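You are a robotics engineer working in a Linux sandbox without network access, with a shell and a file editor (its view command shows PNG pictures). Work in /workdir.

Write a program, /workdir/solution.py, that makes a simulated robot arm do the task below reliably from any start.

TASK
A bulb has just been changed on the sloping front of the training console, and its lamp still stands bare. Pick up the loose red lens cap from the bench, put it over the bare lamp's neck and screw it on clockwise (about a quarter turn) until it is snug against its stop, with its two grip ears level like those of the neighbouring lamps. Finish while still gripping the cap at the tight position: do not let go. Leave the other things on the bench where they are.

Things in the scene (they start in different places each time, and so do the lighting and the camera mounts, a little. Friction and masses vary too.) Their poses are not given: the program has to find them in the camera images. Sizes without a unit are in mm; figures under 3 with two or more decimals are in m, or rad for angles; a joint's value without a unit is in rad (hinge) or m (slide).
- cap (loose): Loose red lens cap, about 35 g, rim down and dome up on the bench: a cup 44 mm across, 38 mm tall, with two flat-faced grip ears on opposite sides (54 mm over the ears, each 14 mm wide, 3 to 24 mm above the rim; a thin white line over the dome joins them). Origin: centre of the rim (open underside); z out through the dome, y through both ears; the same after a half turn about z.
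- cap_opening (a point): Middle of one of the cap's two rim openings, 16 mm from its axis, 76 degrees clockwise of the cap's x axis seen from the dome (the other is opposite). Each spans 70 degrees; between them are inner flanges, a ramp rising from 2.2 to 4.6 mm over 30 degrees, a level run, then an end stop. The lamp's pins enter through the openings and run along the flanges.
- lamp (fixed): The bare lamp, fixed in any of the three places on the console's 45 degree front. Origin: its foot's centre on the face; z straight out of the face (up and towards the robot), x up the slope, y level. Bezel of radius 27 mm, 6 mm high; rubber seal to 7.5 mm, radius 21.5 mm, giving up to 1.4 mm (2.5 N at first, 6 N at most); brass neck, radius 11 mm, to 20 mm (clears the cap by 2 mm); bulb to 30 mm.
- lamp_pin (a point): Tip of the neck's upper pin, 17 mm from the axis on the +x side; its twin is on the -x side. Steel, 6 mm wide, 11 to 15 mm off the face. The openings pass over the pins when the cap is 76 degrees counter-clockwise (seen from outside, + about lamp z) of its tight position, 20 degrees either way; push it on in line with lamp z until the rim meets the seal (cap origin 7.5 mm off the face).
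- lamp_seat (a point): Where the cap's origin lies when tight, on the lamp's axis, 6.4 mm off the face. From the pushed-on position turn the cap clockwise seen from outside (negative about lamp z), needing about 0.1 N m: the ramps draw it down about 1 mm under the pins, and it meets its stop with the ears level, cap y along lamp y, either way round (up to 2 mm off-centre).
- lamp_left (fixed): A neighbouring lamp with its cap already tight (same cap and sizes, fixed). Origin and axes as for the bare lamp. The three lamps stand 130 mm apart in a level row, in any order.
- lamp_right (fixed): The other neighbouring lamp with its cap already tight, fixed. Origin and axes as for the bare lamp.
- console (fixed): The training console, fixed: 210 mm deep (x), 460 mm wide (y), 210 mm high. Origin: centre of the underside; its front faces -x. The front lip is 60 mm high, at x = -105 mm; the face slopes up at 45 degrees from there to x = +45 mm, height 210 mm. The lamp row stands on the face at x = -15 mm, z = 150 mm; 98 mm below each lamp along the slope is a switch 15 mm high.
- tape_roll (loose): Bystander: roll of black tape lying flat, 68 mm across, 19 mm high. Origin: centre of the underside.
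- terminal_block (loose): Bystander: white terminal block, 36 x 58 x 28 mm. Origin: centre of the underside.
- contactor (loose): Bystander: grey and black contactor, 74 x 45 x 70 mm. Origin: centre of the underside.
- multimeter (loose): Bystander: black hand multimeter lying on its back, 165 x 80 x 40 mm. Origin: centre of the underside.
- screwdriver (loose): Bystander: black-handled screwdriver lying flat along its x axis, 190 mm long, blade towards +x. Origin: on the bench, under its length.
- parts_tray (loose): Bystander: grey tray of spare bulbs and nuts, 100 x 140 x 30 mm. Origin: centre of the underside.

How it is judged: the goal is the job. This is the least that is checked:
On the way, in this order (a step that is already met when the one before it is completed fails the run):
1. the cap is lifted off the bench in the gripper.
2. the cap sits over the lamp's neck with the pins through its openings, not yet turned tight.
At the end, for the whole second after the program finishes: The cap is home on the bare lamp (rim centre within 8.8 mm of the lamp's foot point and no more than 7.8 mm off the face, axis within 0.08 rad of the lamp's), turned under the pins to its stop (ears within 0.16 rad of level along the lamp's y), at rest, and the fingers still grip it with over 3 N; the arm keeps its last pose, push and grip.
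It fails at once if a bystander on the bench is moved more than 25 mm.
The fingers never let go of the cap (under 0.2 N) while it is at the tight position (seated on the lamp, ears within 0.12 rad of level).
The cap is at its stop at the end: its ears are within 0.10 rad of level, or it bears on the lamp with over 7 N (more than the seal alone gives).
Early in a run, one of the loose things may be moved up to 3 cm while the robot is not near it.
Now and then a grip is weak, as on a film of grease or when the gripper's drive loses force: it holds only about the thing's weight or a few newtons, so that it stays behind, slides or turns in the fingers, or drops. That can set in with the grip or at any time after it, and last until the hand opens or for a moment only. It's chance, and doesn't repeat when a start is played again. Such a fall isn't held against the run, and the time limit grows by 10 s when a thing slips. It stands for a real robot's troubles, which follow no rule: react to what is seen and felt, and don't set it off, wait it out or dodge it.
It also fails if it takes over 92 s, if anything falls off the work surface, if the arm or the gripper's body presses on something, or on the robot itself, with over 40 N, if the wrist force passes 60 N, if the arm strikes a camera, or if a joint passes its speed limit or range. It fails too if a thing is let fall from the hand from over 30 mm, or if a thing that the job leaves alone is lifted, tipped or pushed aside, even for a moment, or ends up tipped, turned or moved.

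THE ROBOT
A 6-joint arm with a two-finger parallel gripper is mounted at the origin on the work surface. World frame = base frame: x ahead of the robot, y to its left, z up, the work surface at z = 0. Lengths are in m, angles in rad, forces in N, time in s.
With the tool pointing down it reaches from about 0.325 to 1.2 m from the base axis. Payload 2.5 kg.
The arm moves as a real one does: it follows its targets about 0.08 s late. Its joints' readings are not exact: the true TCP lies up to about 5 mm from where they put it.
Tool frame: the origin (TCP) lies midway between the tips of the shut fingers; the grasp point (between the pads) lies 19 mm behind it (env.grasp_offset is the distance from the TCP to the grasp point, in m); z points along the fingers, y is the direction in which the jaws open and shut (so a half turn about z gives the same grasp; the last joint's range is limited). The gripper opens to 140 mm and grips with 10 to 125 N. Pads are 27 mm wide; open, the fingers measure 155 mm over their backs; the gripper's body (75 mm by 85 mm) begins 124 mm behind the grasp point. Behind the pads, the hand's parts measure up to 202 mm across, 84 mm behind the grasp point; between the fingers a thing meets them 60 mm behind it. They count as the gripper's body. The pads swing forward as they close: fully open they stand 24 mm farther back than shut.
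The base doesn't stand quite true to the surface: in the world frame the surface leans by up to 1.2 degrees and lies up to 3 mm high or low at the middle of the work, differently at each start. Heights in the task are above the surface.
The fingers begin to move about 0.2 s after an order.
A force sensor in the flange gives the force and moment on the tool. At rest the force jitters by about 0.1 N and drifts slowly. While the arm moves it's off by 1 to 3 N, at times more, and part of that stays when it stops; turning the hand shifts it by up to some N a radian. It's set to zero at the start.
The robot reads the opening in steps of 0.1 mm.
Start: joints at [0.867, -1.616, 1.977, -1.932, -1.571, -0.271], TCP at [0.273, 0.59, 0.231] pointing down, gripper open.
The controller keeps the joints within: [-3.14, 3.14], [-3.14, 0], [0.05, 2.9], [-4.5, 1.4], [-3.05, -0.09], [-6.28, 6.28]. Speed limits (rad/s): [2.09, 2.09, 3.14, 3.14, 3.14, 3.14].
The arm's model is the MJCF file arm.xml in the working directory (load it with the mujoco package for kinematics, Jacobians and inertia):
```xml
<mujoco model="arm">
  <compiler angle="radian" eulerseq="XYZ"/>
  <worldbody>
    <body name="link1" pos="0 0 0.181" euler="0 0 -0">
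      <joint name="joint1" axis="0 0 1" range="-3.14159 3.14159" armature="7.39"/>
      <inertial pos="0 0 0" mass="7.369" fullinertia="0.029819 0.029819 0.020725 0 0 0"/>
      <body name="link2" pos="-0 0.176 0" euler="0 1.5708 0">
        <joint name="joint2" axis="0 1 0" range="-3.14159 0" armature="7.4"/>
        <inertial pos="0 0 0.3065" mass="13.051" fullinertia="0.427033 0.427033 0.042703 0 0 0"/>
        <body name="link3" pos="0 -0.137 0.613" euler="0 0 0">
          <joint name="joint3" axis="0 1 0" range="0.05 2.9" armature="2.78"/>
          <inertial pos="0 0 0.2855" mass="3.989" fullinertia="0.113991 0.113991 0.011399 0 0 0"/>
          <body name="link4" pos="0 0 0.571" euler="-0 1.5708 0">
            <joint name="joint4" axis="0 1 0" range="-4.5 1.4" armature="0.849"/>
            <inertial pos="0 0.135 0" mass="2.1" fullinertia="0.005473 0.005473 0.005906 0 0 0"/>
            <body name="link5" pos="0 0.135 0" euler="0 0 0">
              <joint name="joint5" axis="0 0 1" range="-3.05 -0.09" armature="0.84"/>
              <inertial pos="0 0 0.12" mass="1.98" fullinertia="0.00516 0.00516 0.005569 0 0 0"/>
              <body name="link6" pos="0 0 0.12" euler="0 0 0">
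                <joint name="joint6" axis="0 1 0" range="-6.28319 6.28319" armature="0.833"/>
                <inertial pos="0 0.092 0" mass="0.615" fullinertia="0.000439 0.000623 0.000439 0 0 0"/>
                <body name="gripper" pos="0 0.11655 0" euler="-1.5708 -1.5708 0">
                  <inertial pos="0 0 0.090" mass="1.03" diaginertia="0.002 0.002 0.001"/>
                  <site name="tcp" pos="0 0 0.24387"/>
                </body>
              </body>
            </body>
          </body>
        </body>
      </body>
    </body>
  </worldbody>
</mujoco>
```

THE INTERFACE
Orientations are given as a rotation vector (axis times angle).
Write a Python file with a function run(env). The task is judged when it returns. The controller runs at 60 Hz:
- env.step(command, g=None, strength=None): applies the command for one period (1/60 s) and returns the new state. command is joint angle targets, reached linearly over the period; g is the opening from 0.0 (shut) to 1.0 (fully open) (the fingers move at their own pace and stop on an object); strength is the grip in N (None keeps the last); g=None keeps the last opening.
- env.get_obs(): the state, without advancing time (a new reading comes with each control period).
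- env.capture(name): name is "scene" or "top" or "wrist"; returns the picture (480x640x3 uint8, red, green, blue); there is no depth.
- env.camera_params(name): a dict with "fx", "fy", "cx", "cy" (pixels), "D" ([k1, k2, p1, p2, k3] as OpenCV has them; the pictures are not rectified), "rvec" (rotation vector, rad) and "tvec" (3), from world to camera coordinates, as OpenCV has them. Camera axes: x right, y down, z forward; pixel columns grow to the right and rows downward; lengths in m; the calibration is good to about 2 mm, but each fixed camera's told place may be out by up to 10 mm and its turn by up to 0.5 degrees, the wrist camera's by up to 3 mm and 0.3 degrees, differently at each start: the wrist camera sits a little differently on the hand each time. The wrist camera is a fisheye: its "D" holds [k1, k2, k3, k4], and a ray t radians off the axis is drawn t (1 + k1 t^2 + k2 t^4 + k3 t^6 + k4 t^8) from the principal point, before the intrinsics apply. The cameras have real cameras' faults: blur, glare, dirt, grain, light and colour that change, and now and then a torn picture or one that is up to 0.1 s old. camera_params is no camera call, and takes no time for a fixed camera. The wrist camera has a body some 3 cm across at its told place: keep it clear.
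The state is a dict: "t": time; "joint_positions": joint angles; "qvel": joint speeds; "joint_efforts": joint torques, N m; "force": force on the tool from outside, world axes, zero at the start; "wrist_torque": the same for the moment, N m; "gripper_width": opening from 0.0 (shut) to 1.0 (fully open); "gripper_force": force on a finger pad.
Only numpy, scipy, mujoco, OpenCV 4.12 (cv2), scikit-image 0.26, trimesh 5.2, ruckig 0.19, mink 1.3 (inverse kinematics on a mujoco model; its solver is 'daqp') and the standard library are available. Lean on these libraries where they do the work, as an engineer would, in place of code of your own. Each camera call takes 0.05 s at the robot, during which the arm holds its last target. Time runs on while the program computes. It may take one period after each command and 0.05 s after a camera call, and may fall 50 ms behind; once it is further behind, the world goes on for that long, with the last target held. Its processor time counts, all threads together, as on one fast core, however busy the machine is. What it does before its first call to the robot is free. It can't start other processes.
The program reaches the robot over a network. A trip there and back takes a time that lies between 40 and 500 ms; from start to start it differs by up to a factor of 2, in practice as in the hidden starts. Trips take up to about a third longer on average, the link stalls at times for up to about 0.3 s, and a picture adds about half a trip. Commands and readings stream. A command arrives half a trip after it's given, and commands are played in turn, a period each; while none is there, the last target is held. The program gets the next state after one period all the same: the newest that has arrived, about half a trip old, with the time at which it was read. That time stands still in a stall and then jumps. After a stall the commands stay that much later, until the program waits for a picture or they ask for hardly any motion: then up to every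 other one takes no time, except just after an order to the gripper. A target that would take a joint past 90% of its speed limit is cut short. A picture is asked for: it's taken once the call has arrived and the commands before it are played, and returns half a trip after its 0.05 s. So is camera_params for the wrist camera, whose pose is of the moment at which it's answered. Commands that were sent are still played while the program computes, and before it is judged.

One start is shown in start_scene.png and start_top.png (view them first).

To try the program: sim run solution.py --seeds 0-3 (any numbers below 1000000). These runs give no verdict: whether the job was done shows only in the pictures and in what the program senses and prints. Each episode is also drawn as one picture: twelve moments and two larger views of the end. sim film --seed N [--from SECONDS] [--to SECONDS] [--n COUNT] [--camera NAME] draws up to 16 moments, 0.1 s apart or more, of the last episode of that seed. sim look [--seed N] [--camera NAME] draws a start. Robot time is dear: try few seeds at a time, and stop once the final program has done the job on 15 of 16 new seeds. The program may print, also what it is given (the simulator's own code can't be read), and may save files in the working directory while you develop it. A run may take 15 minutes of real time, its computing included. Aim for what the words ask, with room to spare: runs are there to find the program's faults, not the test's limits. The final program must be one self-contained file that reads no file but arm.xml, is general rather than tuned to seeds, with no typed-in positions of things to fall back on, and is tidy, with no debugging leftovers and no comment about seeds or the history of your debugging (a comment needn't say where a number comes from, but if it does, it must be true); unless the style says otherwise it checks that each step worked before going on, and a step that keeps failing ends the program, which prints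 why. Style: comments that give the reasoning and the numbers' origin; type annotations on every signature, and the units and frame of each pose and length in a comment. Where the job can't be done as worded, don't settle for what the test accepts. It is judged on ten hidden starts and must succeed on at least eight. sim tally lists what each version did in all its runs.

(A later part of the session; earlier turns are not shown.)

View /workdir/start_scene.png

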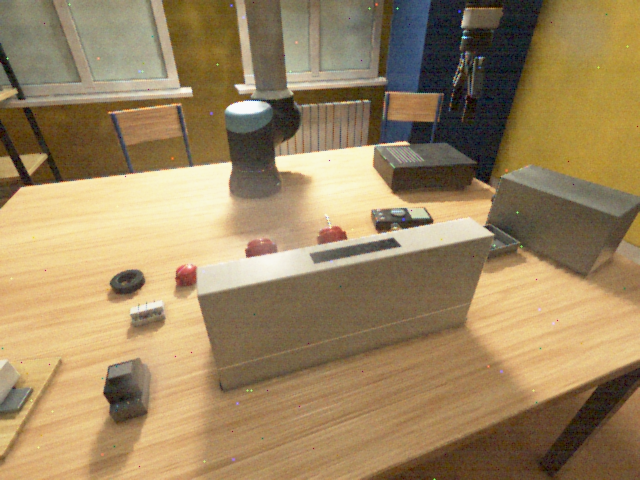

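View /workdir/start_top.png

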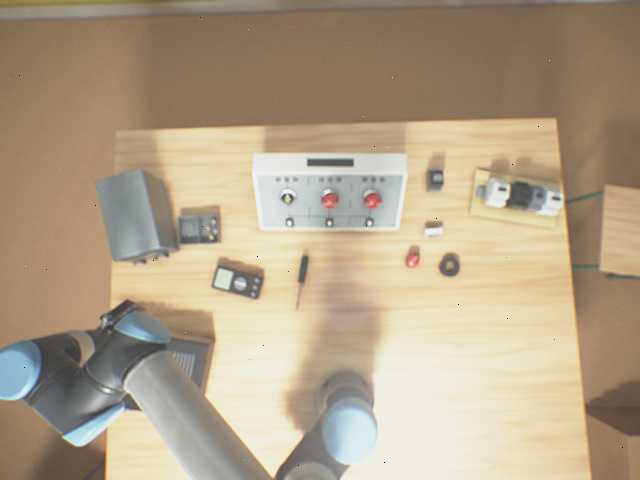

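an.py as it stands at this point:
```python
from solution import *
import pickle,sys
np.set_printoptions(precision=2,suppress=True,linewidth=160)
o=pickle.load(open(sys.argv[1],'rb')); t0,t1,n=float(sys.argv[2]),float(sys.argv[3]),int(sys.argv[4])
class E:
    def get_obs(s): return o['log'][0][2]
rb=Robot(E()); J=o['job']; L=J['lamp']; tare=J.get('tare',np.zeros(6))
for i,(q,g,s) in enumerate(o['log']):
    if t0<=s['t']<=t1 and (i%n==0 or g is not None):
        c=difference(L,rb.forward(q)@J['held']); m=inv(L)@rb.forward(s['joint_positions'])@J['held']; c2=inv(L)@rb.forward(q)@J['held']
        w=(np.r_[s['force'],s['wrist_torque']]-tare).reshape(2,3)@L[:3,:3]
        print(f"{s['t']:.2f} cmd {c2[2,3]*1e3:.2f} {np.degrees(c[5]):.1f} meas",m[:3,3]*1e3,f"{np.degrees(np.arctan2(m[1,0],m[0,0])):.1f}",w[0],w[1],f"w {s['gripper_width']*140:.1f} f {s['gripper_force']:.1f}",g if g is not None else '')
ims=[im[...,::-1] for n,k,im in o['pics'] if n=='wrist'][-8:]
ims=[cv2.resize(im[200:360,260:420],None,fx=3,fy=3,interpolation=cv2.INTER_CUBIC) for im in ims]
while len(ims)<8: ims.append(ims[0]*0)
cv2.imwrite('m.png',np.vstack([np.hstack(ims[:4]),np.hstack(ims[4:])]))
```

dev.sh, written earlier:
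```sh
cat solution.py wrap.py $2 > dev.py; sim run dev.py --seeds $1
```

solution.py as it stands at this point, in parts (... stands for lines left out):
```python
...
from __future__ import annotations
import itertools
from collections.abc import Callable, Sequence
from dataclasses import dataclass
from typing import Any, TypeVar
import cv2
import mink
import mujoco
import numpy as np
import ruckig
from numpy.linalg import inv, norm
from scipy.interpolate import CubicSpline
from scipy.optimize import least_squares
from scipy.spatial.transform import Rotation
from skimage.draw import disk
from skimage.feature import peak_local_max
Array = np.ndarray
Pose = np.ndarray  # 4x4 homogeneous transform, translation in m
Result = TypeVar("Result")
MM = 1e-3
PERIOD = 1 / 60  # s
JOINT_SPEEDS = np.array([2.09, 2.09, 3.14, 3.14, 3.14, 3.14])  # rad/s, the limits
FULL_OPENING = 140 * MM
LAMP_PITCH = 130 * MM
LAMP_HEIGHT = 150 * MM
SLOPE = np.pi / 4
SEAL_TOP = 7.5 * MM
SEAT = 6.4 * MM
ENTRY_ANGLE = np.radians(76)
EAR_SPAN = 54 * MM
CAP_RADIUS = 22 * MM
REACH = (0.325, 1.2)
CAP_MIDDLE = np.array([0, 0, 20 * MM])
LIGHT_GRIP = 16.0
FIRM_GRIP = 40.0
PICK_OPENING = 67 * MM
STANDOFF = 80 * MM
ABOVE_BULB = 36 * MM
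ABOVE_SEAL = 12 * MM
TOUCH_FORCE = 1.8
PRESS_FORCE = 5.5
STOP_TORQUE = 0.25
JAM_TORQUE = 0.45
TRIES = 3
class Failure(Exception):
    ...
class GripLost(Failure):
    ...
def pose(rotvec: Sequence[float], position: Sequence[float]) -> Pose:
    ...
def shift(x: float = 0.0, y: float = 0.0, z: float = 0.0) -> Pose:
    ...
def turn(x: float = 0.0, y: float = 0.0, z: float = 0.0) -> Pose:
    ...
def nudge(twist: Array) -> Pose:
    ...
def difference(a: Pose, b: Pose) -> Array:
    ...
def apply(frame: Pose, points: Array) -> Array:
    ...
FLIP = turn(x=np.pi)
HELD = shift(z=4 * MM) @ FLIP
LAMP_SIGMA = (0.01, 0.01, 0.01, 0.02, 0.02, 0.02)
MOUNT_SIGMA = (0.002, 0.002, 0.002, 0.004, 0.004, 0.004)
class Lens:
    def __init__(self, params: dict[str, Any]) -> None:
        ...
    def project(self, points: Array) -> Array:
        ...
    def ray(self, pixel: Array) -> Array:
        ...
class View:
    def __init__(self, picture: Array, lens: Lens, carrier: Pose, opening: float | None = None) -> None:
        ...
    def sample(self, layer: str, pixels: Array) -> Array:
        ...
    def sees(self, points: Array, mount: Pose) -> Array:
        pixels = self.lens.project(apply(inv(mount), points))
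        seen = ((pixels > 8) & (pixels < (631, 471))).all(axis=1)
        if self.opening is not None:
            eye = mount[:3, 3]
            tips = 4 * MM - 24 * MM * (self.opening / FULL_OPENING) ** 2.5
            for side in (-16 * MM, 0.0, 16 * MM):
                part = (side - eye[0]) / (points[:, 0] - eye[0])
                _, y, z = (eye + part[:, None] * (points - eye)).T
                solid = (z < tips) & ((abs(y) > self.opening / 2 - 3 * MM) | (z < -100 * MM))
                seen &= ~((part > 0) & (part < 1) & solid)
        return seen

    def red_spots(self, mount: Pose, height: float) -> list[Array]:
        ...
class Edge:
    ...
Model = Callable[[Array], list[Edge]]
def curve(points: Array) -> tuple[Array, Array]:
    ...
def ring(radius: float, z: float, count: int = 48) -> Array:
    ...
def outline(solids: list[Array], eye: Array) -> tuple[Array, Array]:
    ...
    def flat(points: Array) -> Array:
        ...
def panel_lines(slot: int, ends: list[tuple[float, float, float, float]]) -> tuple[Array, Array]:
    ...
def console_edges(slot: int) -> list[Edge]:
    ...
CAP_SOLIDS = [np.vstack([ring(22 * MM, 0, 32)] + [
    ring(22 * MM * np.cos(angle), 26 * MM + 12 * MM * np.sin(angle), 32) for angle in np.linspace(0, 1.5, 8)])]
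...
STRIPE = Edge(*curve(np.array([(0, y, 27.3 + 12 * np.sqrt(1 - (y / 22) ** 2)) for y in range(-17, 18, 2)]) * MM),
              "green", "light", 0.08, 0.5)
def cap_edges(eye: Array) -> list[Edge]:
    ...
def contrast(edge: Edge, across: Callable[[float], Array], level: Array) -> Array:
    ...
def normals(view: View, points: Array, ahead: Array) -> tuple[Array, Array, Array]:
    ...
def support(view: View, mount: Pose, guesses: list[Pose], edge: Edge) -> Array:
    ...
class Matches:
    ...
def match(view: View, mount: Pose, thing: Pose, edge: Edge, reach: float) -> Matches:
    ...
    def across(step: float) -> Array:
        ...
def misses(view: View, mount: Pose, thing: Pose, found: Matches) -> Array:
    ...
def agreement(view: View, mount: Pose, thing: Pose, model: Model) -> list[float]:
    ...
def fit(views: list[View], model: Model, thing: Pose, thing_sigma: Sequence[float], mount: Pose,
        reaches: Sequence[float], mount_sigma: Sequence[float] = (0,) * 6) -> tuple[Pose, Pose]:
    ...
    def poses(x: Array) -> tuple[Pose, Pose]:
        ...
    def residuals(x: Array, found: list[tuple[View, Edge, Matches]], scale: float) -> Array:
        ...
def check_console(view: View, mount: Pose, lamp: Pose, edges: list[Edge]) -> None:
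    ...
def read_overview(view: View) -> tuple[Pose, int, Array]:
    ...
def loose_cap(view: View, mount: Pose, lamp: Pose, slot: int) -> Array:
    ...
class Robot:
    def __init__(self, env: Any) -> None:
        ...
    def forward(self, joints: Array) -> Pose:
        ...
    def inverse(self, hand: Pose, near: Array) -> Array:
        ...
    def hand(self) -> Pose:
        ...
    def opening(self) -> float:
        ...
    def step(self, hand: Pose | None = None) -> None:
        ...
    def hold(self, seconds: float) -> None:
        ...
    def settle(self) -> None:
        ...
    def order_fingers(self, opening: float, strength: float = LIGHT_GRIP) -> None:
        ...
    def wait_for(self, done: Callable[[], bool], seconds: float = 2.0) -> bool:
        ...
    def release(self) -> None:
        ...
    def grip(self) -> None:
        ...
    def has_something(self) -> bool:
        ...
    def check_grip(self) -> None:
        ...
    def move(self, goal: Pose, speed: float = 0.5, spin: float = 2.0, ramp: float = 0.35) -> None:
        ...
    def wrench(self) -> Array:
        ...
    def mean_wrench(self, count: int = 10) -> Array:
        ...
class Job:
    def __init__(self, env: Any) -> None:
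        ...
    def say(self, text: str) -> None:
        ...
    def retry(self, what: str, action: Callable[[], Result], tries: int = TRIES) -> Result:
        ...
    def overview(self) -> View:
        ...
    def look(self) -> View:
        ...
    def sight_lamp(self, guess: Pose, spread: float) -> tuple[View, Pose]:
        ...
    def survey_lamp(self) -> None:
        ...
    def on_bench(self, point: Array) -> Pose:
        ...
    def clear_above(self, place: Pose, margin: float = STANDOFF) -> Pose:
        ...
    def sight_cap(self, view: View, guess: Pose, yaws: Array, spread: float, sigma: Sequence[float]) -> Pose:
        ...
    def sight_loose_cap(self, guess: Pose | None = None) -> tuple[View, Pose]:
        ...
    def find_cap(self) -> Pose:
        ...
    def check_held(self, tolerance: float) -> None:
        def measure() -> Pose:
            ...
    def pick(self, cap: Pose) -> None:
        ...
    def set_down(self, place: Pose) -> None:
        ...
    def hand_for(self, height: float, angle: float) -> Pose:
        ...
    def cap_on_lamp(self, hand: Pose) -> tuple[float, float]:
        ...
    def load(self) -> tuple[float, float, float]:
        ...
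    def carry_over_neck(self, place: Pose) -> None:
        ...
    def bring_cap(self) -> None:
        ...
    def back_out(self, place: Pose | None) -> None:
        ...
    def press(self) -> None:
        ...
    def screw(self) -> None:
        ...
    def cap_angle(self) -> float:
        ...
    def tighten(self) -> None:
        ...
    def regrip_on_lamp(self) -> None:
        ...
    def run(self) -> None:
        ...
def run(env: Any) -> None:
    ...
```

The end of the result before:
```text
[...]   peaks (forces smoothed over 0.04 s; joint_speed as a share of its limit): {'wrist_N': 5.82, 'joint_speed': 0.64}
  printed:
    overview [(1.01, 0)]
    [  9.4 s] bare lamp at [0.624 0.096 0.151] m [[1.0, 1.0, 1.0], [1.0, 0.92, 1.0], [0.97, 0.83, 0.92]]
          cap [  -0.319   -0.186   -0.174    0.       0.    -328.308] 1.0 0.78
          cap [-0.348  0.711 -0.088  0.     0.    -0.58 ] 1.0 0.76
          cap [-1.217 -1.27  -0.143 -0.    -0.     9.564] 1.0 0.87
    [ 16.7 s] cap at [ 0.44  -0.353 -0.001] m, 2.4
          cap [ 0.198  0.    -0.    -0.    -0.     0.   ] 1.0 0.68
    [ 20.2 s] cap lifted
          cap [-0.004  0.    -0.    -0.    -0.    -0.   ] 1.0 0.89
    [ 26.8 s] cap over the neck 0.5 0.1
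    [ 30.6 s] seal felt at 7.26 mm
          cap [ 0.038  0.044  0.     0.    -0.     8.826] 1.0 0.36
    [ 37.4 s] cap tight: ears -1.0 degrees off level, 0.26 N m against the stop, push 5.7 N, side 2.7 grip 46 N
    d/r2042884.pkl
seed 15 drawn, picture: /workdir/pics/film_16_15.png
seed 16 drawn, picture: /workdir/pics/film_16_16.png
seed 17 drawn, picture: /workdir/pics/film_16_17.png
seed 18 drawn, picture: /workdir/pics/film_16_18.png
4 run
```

```bash
cd /workdir; ls d; cat > t6.py <<'E'
from solution import *
import pickle,sys
rows=[]
for f in sys.argv[1:]:
    o=pickle.load(open(f,'rb')); J=o['job']; L=Lens(o['cams']['wrist'])
    class E:
        def get_obs(s): return o['log'][0][2]
    rb=Robot(E()); row=[]
    for n,k,im in [o['pics'][i] for i in (7,8,9)]:
        v=View(im,L,rb.forward(o['log'][k-1][0]),o['log'][k][2]['gripper_width']*.14)
        O=v.carrier@HELD; M=J['mount']; cam=inv(v.carrier@M)@O; s=6;h=45
        c=L.project(apply(cam,np.array([[0,0,.02]])))[0].astype(int)
        p=cv2.resize(cv2.getRectSubPix(im,(2*h+1,2*h+1),tuple(map(float,c)))[...,::-1],None,fx=s,fy=s,interpolation=cv2.INTER_CUBIC)
        for e in cap_edges(inv(cam)[:3,3]):
            for q in L.project(apply(cam,e.points)): cv2.circle(p,tuple(((q-c+h+.5)*s-.5).astype(int)),1,(0,255,0),-1)
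            for q in match(v,M,O,e,4).pixels: cv2.circle(p,tuple(((q-c+h+.5)*s-.5).astype(int)),2,(255,255,0),-1)
        row.append(p)
    rows.append(np.hstack(row))
cv2.imwrite('m.png',np.vstack(rows))
E
python t6.py d/r2046950.pkl d/r2042884.pkl
```

View /workdir/m.png

```text
p0.pkl
r1989797.pkl
r2012103.pkl
r2013987.pkl
r2015549.pkl
r2015622.pkl
r2015834.pkl
r2017213.pkl
r2038280.pkl
r2038662.pkl
r2042785.pkl
r2042884.pkl
r2043041.pkl
r2046950.pkl
s193628.pkl
s193634.pkl
```

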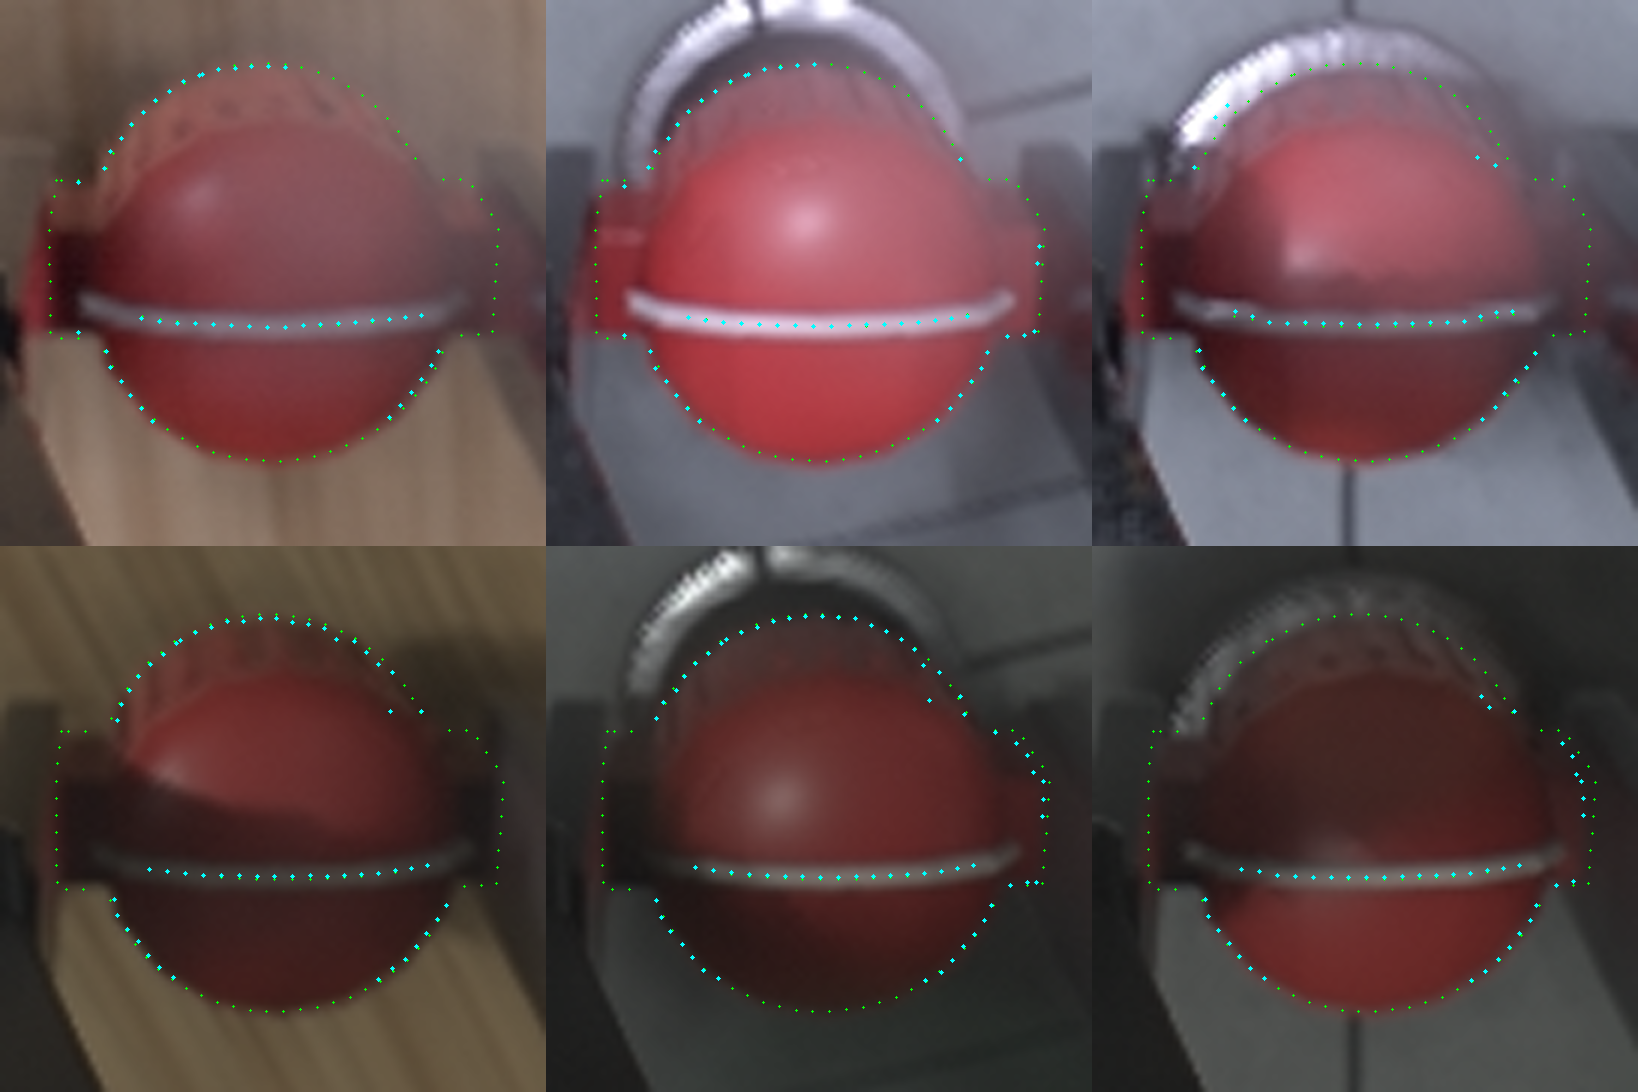

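```bash
cd /workdir; sed -i 's/(z < -100 \* MM)/(z < -125 * MM)/; s/rim < 0.35/rim < 0.2/; s/27.3 + 12 \*/26.9 + 12 */' solution.py
cat > inj_drop.py <<'E'

_carry=Job.carry_over_neck
_step=Rec.step
_st={'n':None,'done':False}
def carry(self,place):
    if not _st['done']: _st['n']=int(np.random.default_rng(int(abs(place[0,3])*1e6)).integers(5,170)); _st['done']=True; print('drop after',_st['n'])
    return _carry(self,place)
Job.carry_over_neck=carry
def step(s,q,g=None,strength=None):
    if _st['n'] is not None:
        _st['n']-=1
        if _st['n']==0: g=0.42
        if _st['n']==-20: g=0.0; _st['n']=None
    return _step(s,q,g,strength)
Rec.step=step
E
cat > inj_jam.py <<'E'

_carry=Job.carry_over_neck
_st={'done':False}
def carry(self,place):
    if _st['done']: return _carry(self,place)
    _st['done']=True; L=self.lamp; self.lamp=L@shift(x=0.0033)
    try: _carry(self,place)
    finally: self.lamp=L
Job.carry_over_neck=carry
E
sh dev.sh 20-23 inj_drop.py | grep -v "      cap"; sh dev.sh 15 inj_jam.py
```

```text
seed 20: ran (33.02 s, 0.07 s of it while the program computed)
  peaks (forces smoothed over 0.04 s; joint_speed as a share of its limit): {'wrist_N': 4.39, 'joint_speed': 0.65}
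  printed:
    overview [(0.81, 1), (1.8, -1)]
    [  8.7 s] bare lamp at [ 0.621 -0.056  0.15 ] m [[1.0, 1.0, 1.0], [1.0, 1.0, 1.0], [0.96, 1.0, 1.0]]
    [ 15.2 s] cap at [ 0.551 -0.359  0.004] m, 3.4
    [ 18.2 s] cap lifted
    drop after 25
    [ 19.2 s] starting afresh: the fingers read 58.8 mm and 0.0 N
    [ 23.2 s] fetching the cap again: the fingers read 58.8 mm and 0.0 N
    [ 25.3 s] looking again: the picture shows 53% of the cap's white line and 5% of its outline
    [ 26.1 s] starting afresh: the picture shows 47% of the cap's white line and 12% of its outline
    [ 27.4 s] fetching the cap again: the picture shows 47% of the cap's white line and 12% of its outline
    [ 29.4 s] looking again: the picture shows 71% of the cap's white line and 3% of its outline
    [ 30.1 s] starting afresh: the picture shows 35% of the cap's white line and 17% of its outline
    Stopped: the picture shows 35% of the cap's white line and 17% of its outline
    d/r2083323.pkl
seed 21: ran (37.21 s, 0.09 s of it while the program computed)
  peaks (forces smoothed over 0.04 s; joint_speed as a share of its limit): {'wrist_N': 3.94, 'joint_speed': 0.64}
  printed:
    overview [(1.82, 0)]
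    [  8.1 s] bare lamp at [0.649 0.088 0.146] m [[1.0, 1.0, 1.0], [1.0, 0.92, 1.0], [0.97, 1.0, 1.0]]
    [ 14.8 s] cap at [ 0.469 -0.262  0.004] m, 0.2
    [ 17.8 s] cap lifted
    drop after 134
    [ 20.7 s] starting afresh: the fingers read 58.8 mm and 0.0 N
    [ 27.6 s] fetching the cap again: the fingers read 58.8 mm and 0.0 N
    [ 29.6 s] looking again: the loose cap is not in the picture
    [ 30.3 s] starting afresh: the loose cap is not in the picture
    [ 31.6 s] fetching the cap again: the loose cap is not in the picture
    [ 33.6 s] looking again: the loose cap is not in the picture
    [ 34.3 s] starting afresh: the loose cap is not in the picture
    Stopped: the loose cap is not in the picture
    d/r2084126.pkl
seed 22: ran (28.57 s, 0.09 s of it while the program computed)
  peaks (forces smoothed over 0.04 s; joint_speed as a share of its limit): {'wrist_N': 27.3, 'joint_speed': 0.64}
  printed:
    overview [(1.89, 1), (0.8, -1)]
    [  7.9 s] bare lamp at [0.62  0.177 0.143] m [[1.0, 1.0, 0.98], [1.0, 1.0, 1.0], [0.99, 0.83, 1.0]]
    [ 14.2 s] cap at [ 0.455 -0.23  -0.002] m, -0.3
    [ 16.6 s] starting afresh: the fingers read 54.0 mm and 1.5 N
    [ 18.9 s] fetching the cap again: the fingers read 54.0 mm and 1.5 N
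    [ 20.9 s] looking again: the picture shows 71% of the cap's white line and 10% of its outline
    [ 21.7 s] starting afresh: the picture shows 71% of the cap's white line and 9% of its outline
    [ 23.0 s] fetching the cap again: the picture shows 71% of the cap's white line and 9% of its outline
    [ 25.0 s] looking again: the picture shows 82% of the cap's white line and 12% of its outline
    [ 25.7 s] starting afresh: the picture shows 82% of the cap's white line and 11% of its outline
    Stopped: the picture shows 82% of the cap's white line and 11% of its outline
    d/r2085157.pkl
seed 23: ran (32.12 s, 0.09 s of it while the program computed)
  peaks (forces smoothed over 0.04 s; joint_speed as a share of its limit): {'wrist_N': 3.71, 'joint_speed': 0.63}
  printed:
    overview [(1.85, 0), (0.37, 0)]
    [  8.1 s] bare lamp at [0.64  0.091 0.15 ] m [[0.99, 1.0, 0.97], [0.93, 0.38, 1.0], [0.96, 1.0, 1.0]]
    [ 14.5 s] cap at [ 0.571 -0.337  0.006] m, 3.7
    [ 17.4 s] cap lifted
    drop after 109
    [ 20.4 s] starting afresh: the fingers read 0.0 mm and 0.0 N
    [ 22.4 s] fetching the cap again: the fingers read 0.0 mm and 0.0 N
    [ 24.4 s] looking again: the picture shows 0% of the cap's white line and 0% of its outline
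    [ 25.1 s] starting afresh: the picture shows 0% of the cap's white line and 0% of its outline
    [ 26.4 s] fetching the cap again: the picture shows 0% of the cap's white line and 0% of its outline
    [ 28.6 s] looking again: the loose cap is not in the picture
    [ 29.3 s] starting afresh: the loose cap is not in the picture
    Stopped: the loose cap is not in the picture
    d/r2083360.pkl
seed 20 drawn, picture: /workdir/pics/film_20_20.png
seed 21 drawn, picture: /workdir/pics/film_20_21.png
seed 22 drawn, picture: /workdir/pics/film_20_22.png
seed 23 drawn, picture: /workdir/pics/film_20_23.png
4 run
seed 15: ran (33.49 s, 0.09 s of it while the program computed)
  peaks (forces smoothed over 0.04 s; joint_speed as a share of its limit): {'wrist_N': 5.73, 'joint_speed': 0.64}
  printed:
    overview [(1.76, 0)]
    [  7.9 s] bare lamp at [0.641 0.103 0.146] m [[1.0, 0.69, 1.0], [1.0, 0.81, 1.0], [0.99, 0.98, 0.99]]
          cap [-0.953 -0.032 -0.261  0.     0.    66.089] 1.0 0.69
          cap [ 0.086  0.197  0.014 -0.    -0.     6.201] 1.0 0.49
          cap [-0.33  -0.204 -0.055 -0.     0.     4.344] 1.0 0.64
    [ 14.1 s] cap at [ 0.448 -0.343 -0.01 ] m, 0.2
          cap [0.017 0.    0.    0.    0.    0.   ] 1.0 0.69
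    [ 17.1 s] cap lifted
          cap [-0.021 -0.    -0.     0.     0.     0.   ] 1.0 0.75
    [ 23.3 s] cap over the neck 0.5 1.5
    [ 25.9 s] seal felt at 7.00 mm
          cap [ 0.414  0.151 -0.    -0.    -0.    -1.411] 1.0 0.44
    [ 31.9 s] cap tight: ears -1.3 degrees off level, 0.26 N m against the stop, push 5.6 N, side 3.8 grip 46 N
    d/r2088461.pkl
seed 15 drawn, picture: /workdir/pics/film_21_15.png
1 run
```

```bash
cd /workdir; python - <<'E'
import pickle,cv2,numpy as np
L=lambda f:pickle.load(open(f'd/{f}.pkl','rb'))['pics']
ims=[L(f)[-1][2] for f in ('r2083323','r2084126','r2085157','r2083360')]+[L('r2083360')[-4][2],L('r2085157')[6][2]]
cv2.imwrite('m2.png',np.vstack([np.hstack(ims[:3]),np.hstack(ims[3:])])[...,::-1])
E
python an.py d/r2085157.pkl 15 19 5; sim film --seed 22 --from 15.2 --to 19 --n 12 --camera wrist; sim film --seed 21 --from 19.5 --to 25 --n 12 --camera top;  sim film --seed 23 --from 19 --to 25 --n 12 --camera top
```

View /workdir/m2.png

```text
15.06 cmd 27.98 31.9 meas [-212.89 -396.17   48.89] 43.3 [-0.18  1.02  0.63] [ 0.06 -0.02 -0.02] w 67.0 f 0.0 
15.14 cmd 25.65 31.9 meas [-218.78 -396.09   43.01] 43.3 [-0.3   1.16 -0.34] [ 0.06 -0.02 -0.03] w 67.0 f 0.0 
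15.22 cmd 24.67 31.9 meas [-224.57 -396.02   37.21] 43.3 [ 0.06  0.22 -0.1 ] [ 0.08 -0.04 -0.01] w 67.0 f 0.0 
15.30 cmd 24.53 31.9 meas [-229.23 -395.95   32.59] 43.3 [-0.59  1.28 -0.05] [ 0.07 -0.03 -0.03] w 67.0 f 0.0 
15.33 cmd 24.53 31.9 meas [-230.98 -395.92   30.84] 43.3 [-0.76  0.88  0.55] [ 0.08 -0.03 -0.04] w 67.0 f 0.0 0.0
15.38 cmd 24.53 31.9 meas [-233.21 -395.88   28.62] 43.3 [-0.33  0.91  0.66] [ 0.07 -0.01 -0.04] w 67.0 f 0.0 
15.47 cmd 24.53 31.9 meas [-235.91 -395.87   25.89] 43.3 [-0.6   0.46  0.24] [ 0.07  0.   -0.  ] w 67.0 f 0.0 
15.55 cmd 24.53 31.9 meas [-236.96 -395.86   24.84] 43.3 [-0.48  0.68  0.92] [ 0.07 -0.02 -0.04] w 67.0 f 0.0 
15.64 cmd 24.53 31.9 meas [-237.19 -395.91   24.54] 43.3 [-0.51  0.66  1.1 ] [ 0.07 -0.03 -0.02] w 67.0 f 0.0 
15.72 cmd 24.53 31.9 meas [-237.14 -395.95   24.52] 43.3 [-0.45  0.35  0.9 ] [ 0.07 -0.03 -0.01] w 67.0 f 0.0 
15.80 cmd 24.53 31.9 meas [-237.11 -395.97   24.53] 43.3 [-0.21  0.38  0.72] [ 0.07 -0.01 -0.03] w 66.1 f 0.0 
15.89 cmd 24.53 31.9 meas [-236.94 -396.09   24.54] 43.3 [1.33 0.66 2.18] [ 0.13 -0.09 -0.08] w 53.2 f 16.1 
15.97 cmd 24.53 31.9 meas [-236.95 -396.08   24.54] 43.3 [0.96 0.34 2.12] [ 0.1  -0.03 -0.03] w 53.2 f 16.1 
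16.06 cmd 24.53 31.9 meas [-236.95 -396.08   24.54] 43.3 [0.33 0.45 1.36] [ 0.05 -0.07  0.01] w 53.2 f 16.1 
16.14 cmd 24.89 31.9 meas [-236.98 -396.05   24.53] 43.3 [-0.31  0.26  0.88] [ 0.04 -0.06  0.01] w 53.7 f 7.1 
16.22 cmd 27.30 31.9 meas [-237.06 -396.     24.53] 43.3 [-0.03  0.23  0.68] [ 0.02 -0.07 -0.  ] w 54.0 f 1.8 
16.30 cmd 31.72 31.9 meas [-237.06 -396.01   24.53] 43.3 [-0.06  0.17  0.66] [ 0.02 -0.07 -0.  ] w 54.0 f 1.6 
16.39 cmd 36.09 31.9 meas [-237.06 -396.     24.54] 43.3 [-0.31  0.33  0.5 ] [ 0.04 -0.07 -0.01] w 54.0 f 1.6 
16.48 cmd 38.37 31.9 meas [-236.74 -395.88   25.  ] 43.3 [-1.17  0.23  0.45] [ 0.04 -0.04 -0.  ] w 54.0 f 1.6 
16.55 cmd 38.67 31.9 meas [-234.9  -395.76   26.94] 43.3 [-0.81  0.49 -0.26] [ 0.03 -0.04  0.  ] w 54.0 f 1.5 
16.63 cmd 38.60 31.9 meas [-230.84 -395.81   30.97] 43.3 [-0.77  0.85 -0.13] [ 0.06 -0.   -0.04] w 54.0 f 1.3 
16.73 cmd 38.10 31.9 meas [-225.94 -395.97   35.66] 43.3 [0.12 0.91 1.67] [ 0.06 -0.02 -0.03] w 53.9 f 1.1 
16.80 cmd 36.91 31.9 meas [-223.48 -396.11   37.94] 43.3 [-0.02  1.74  1.49] [ 0.18  0.07 -0.12] w 50.3 f 0.2 
16.89 cmd 35.24 31.9 meas [-222.77 -396.12   38.66] 43.3 [-0.75  0.77  0.1 ] [ 0.05 -0.03 -0.02] w 43.9 f 2.1 
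16.98 cmd 33.47 31.9 meas [-222.93 -396.04   38.6 ] 43.3 [-0.36  0.41  0.49] [ 0.03 -0.04  0.01] w 44.1 f 1.6 
17.06 cmd 31.70 31.9 meas [-223.19 -396.23   38.12] 43.3 [6.7  0.48 7.77] [ 0.12  0.06 -0.07] w 45.6 f 5.1 
17.13 cmd 29.94 31.9 meas [-223.37 -396.92   37.16] 43.3 [ 7.88 -0.58  7.42] [ 0.1  -0.03 -0.08] w 51.9 f 4.4 
17.23 cmd 28.17 31.9 meas [-225.92 -396.24   35.39] 43.3 [1.08 0.54 3.62] [ 0.31  0.21 -0.27] w 61.9 f 1.4 
17.31 cmd 26.60 31.9 meas [-227.94 -396.03   33.61] 43.3 [0.47 0.78 1.65] [ 0.14  0.06 -0.14] w 65.8 f 0.5 
17.39 cmd 25.60 31.9 meas [-229.79 -395.98   31.82] 43.3 [-0.5   0.91  0.25] [ 0.08  0.01 -0.07] w 58.4 f 0.1 
17.47 cmd 25.26 31.9 meas [-231.41 -395.97   30.22] 43.3 [-0.37  0.21  0.63] [ 0.05 -0.02 -0.03] w 57.1 f 0.6 
17.56 cmd 25.24 31.9 meas [-233.34 -395.96   28.29] 43.3 [-0.03  0.35  0.77] [ 0.11  0.02 -0.08] w 56.6 f 1.4 0.47857142857142854
17.63 cmd 25.24 31.9 meas [-234.75 -395.99   26.87] 43.3 [ 6.68 -0.63  6.72] [-0.16 -0.15  0.2 ] w 47.3 f 18.8 
17.73 cmd 25.24 31.9 meas [-234.91 -396.64   25.81] 43.3 [17.2   7.92 25.42] [ 2.02  2.   -1.97] w 47.3 f 19.7 
17.81 cmd 25.24 31.9 meas [-235.15 -396.77   25.42] 43.3 [12.02  3.81 15.94] [ 0.88  0.81 -0.87] w 47.0 f 14.2 
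17.89 cmd 25.24 31.9 meas [-235.21 -396.81   25.34] 43.3 [12.12  3.38 16.26] [ 0.8   0.74 -0.76] w 46.8 f 14.1 
17.98 cmd 25.24 31.9 meas [-235.19 -396.83   25.34] 43.3 [11.94  3.53 15.9 ] [ 0.8   0.73 -0.74] w 46.8 f 14.1 
18.05 cmd 25.24 31.9 meas [-235.67 -396.48   25.32] 43.3 [-0.61  0.64  0.85] [ 0.09 -0.03 -0.06] w 54.8 f 0.0 
18.12 cmd 25.24 31.9 meas [-236.28 -396.03   25.27] 43.3 [-0.41  0.71  0.35] [ 0.05 -0.01 -0.03] w 66.8 f 0.0 0.47857142857142854
18.14 cmd 25.24 31.9 meas [-236.32 -396.     25.26] 43.3 [-0.46  0.51  0.37] [ 0.05 -0.01 -0.03] w 66.9 f 0.0 
18.23 cmd 26.08 31.5 meas [-236.4  -395.95   25.24] 43.3 [-0.27  0.35  0.48] [ 0.05 -0.02 -0.03] w 67.0 f 0.0 
18.31 cmd 30.39 29.7 meas [-236.4  -395.96   25.24] 43.3 [-0.11  0.4   0.34] [ 0.05 -0.03 -0.03] w 67.0 f 0.0 
18.38 cmd 39.66 25.7 meas [-236.39 -395.97   25.24] 43.3 [0.   0.67 0.35] [ 0.06 -0.02 -0.03] w 67.0 f 0.0 
18.48 cmd 53.29 19.9 meas [-236.37 -395.95   25.27] 43.2 [-0.13  0.47  0.07] [ 0.04 -0.01 -0.03] w 67.0 f 0.0 
18.55 cmd 68.67 13.3 meas [-235.74 -395.84   26.04] 42.9 [ 0.14  0.25 -0.57] [ 0.05 -0.03 -0.04] w 67.0 f 0.0 
18.63 cmd 82.87 7.2 meas [-232.22 -395.64   29.79] 41.0 [-1.98 -0.23 -1.52] [ 0.05 -0.01 -0.  ] w 67.0 f 0.0 
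18.73 cmd 93.12 2.8 meas [-222.84 -395.59   39.31] 36.0 [-1.48  0.19 -0.68] [ 0.05 -0.03 -0.01] w 67.0 f 0.0 
18.81 cmd 98.37 0.6 meas [-209.54 -395.72   52.43] 28.8 [ 1.7   1.25 -0.45] [ 0.06 -0.03 -0.01] w 67.0 f 0.0 
18.89 cmd 99.67 0.0 meas [-194.14 -395.95   67.52] 20.0 [-1.5   0.2  -0.07] [ 0.04 -0.02 -0.01] w 67.0 f 0.0 
18.98 cmd 99.70 -0.0 meas [-179.67 -396.17   81.68] 11.4 [-0.04  0.88  2.32] [ 0.06 -0.04 -0.03] w 67.0 f 0.0 
picture: /workdir/pics/part_0_22.png
picture: /workdir/pics/part_1_21.png
picture: /workdir/pics/part_2_23.png
```

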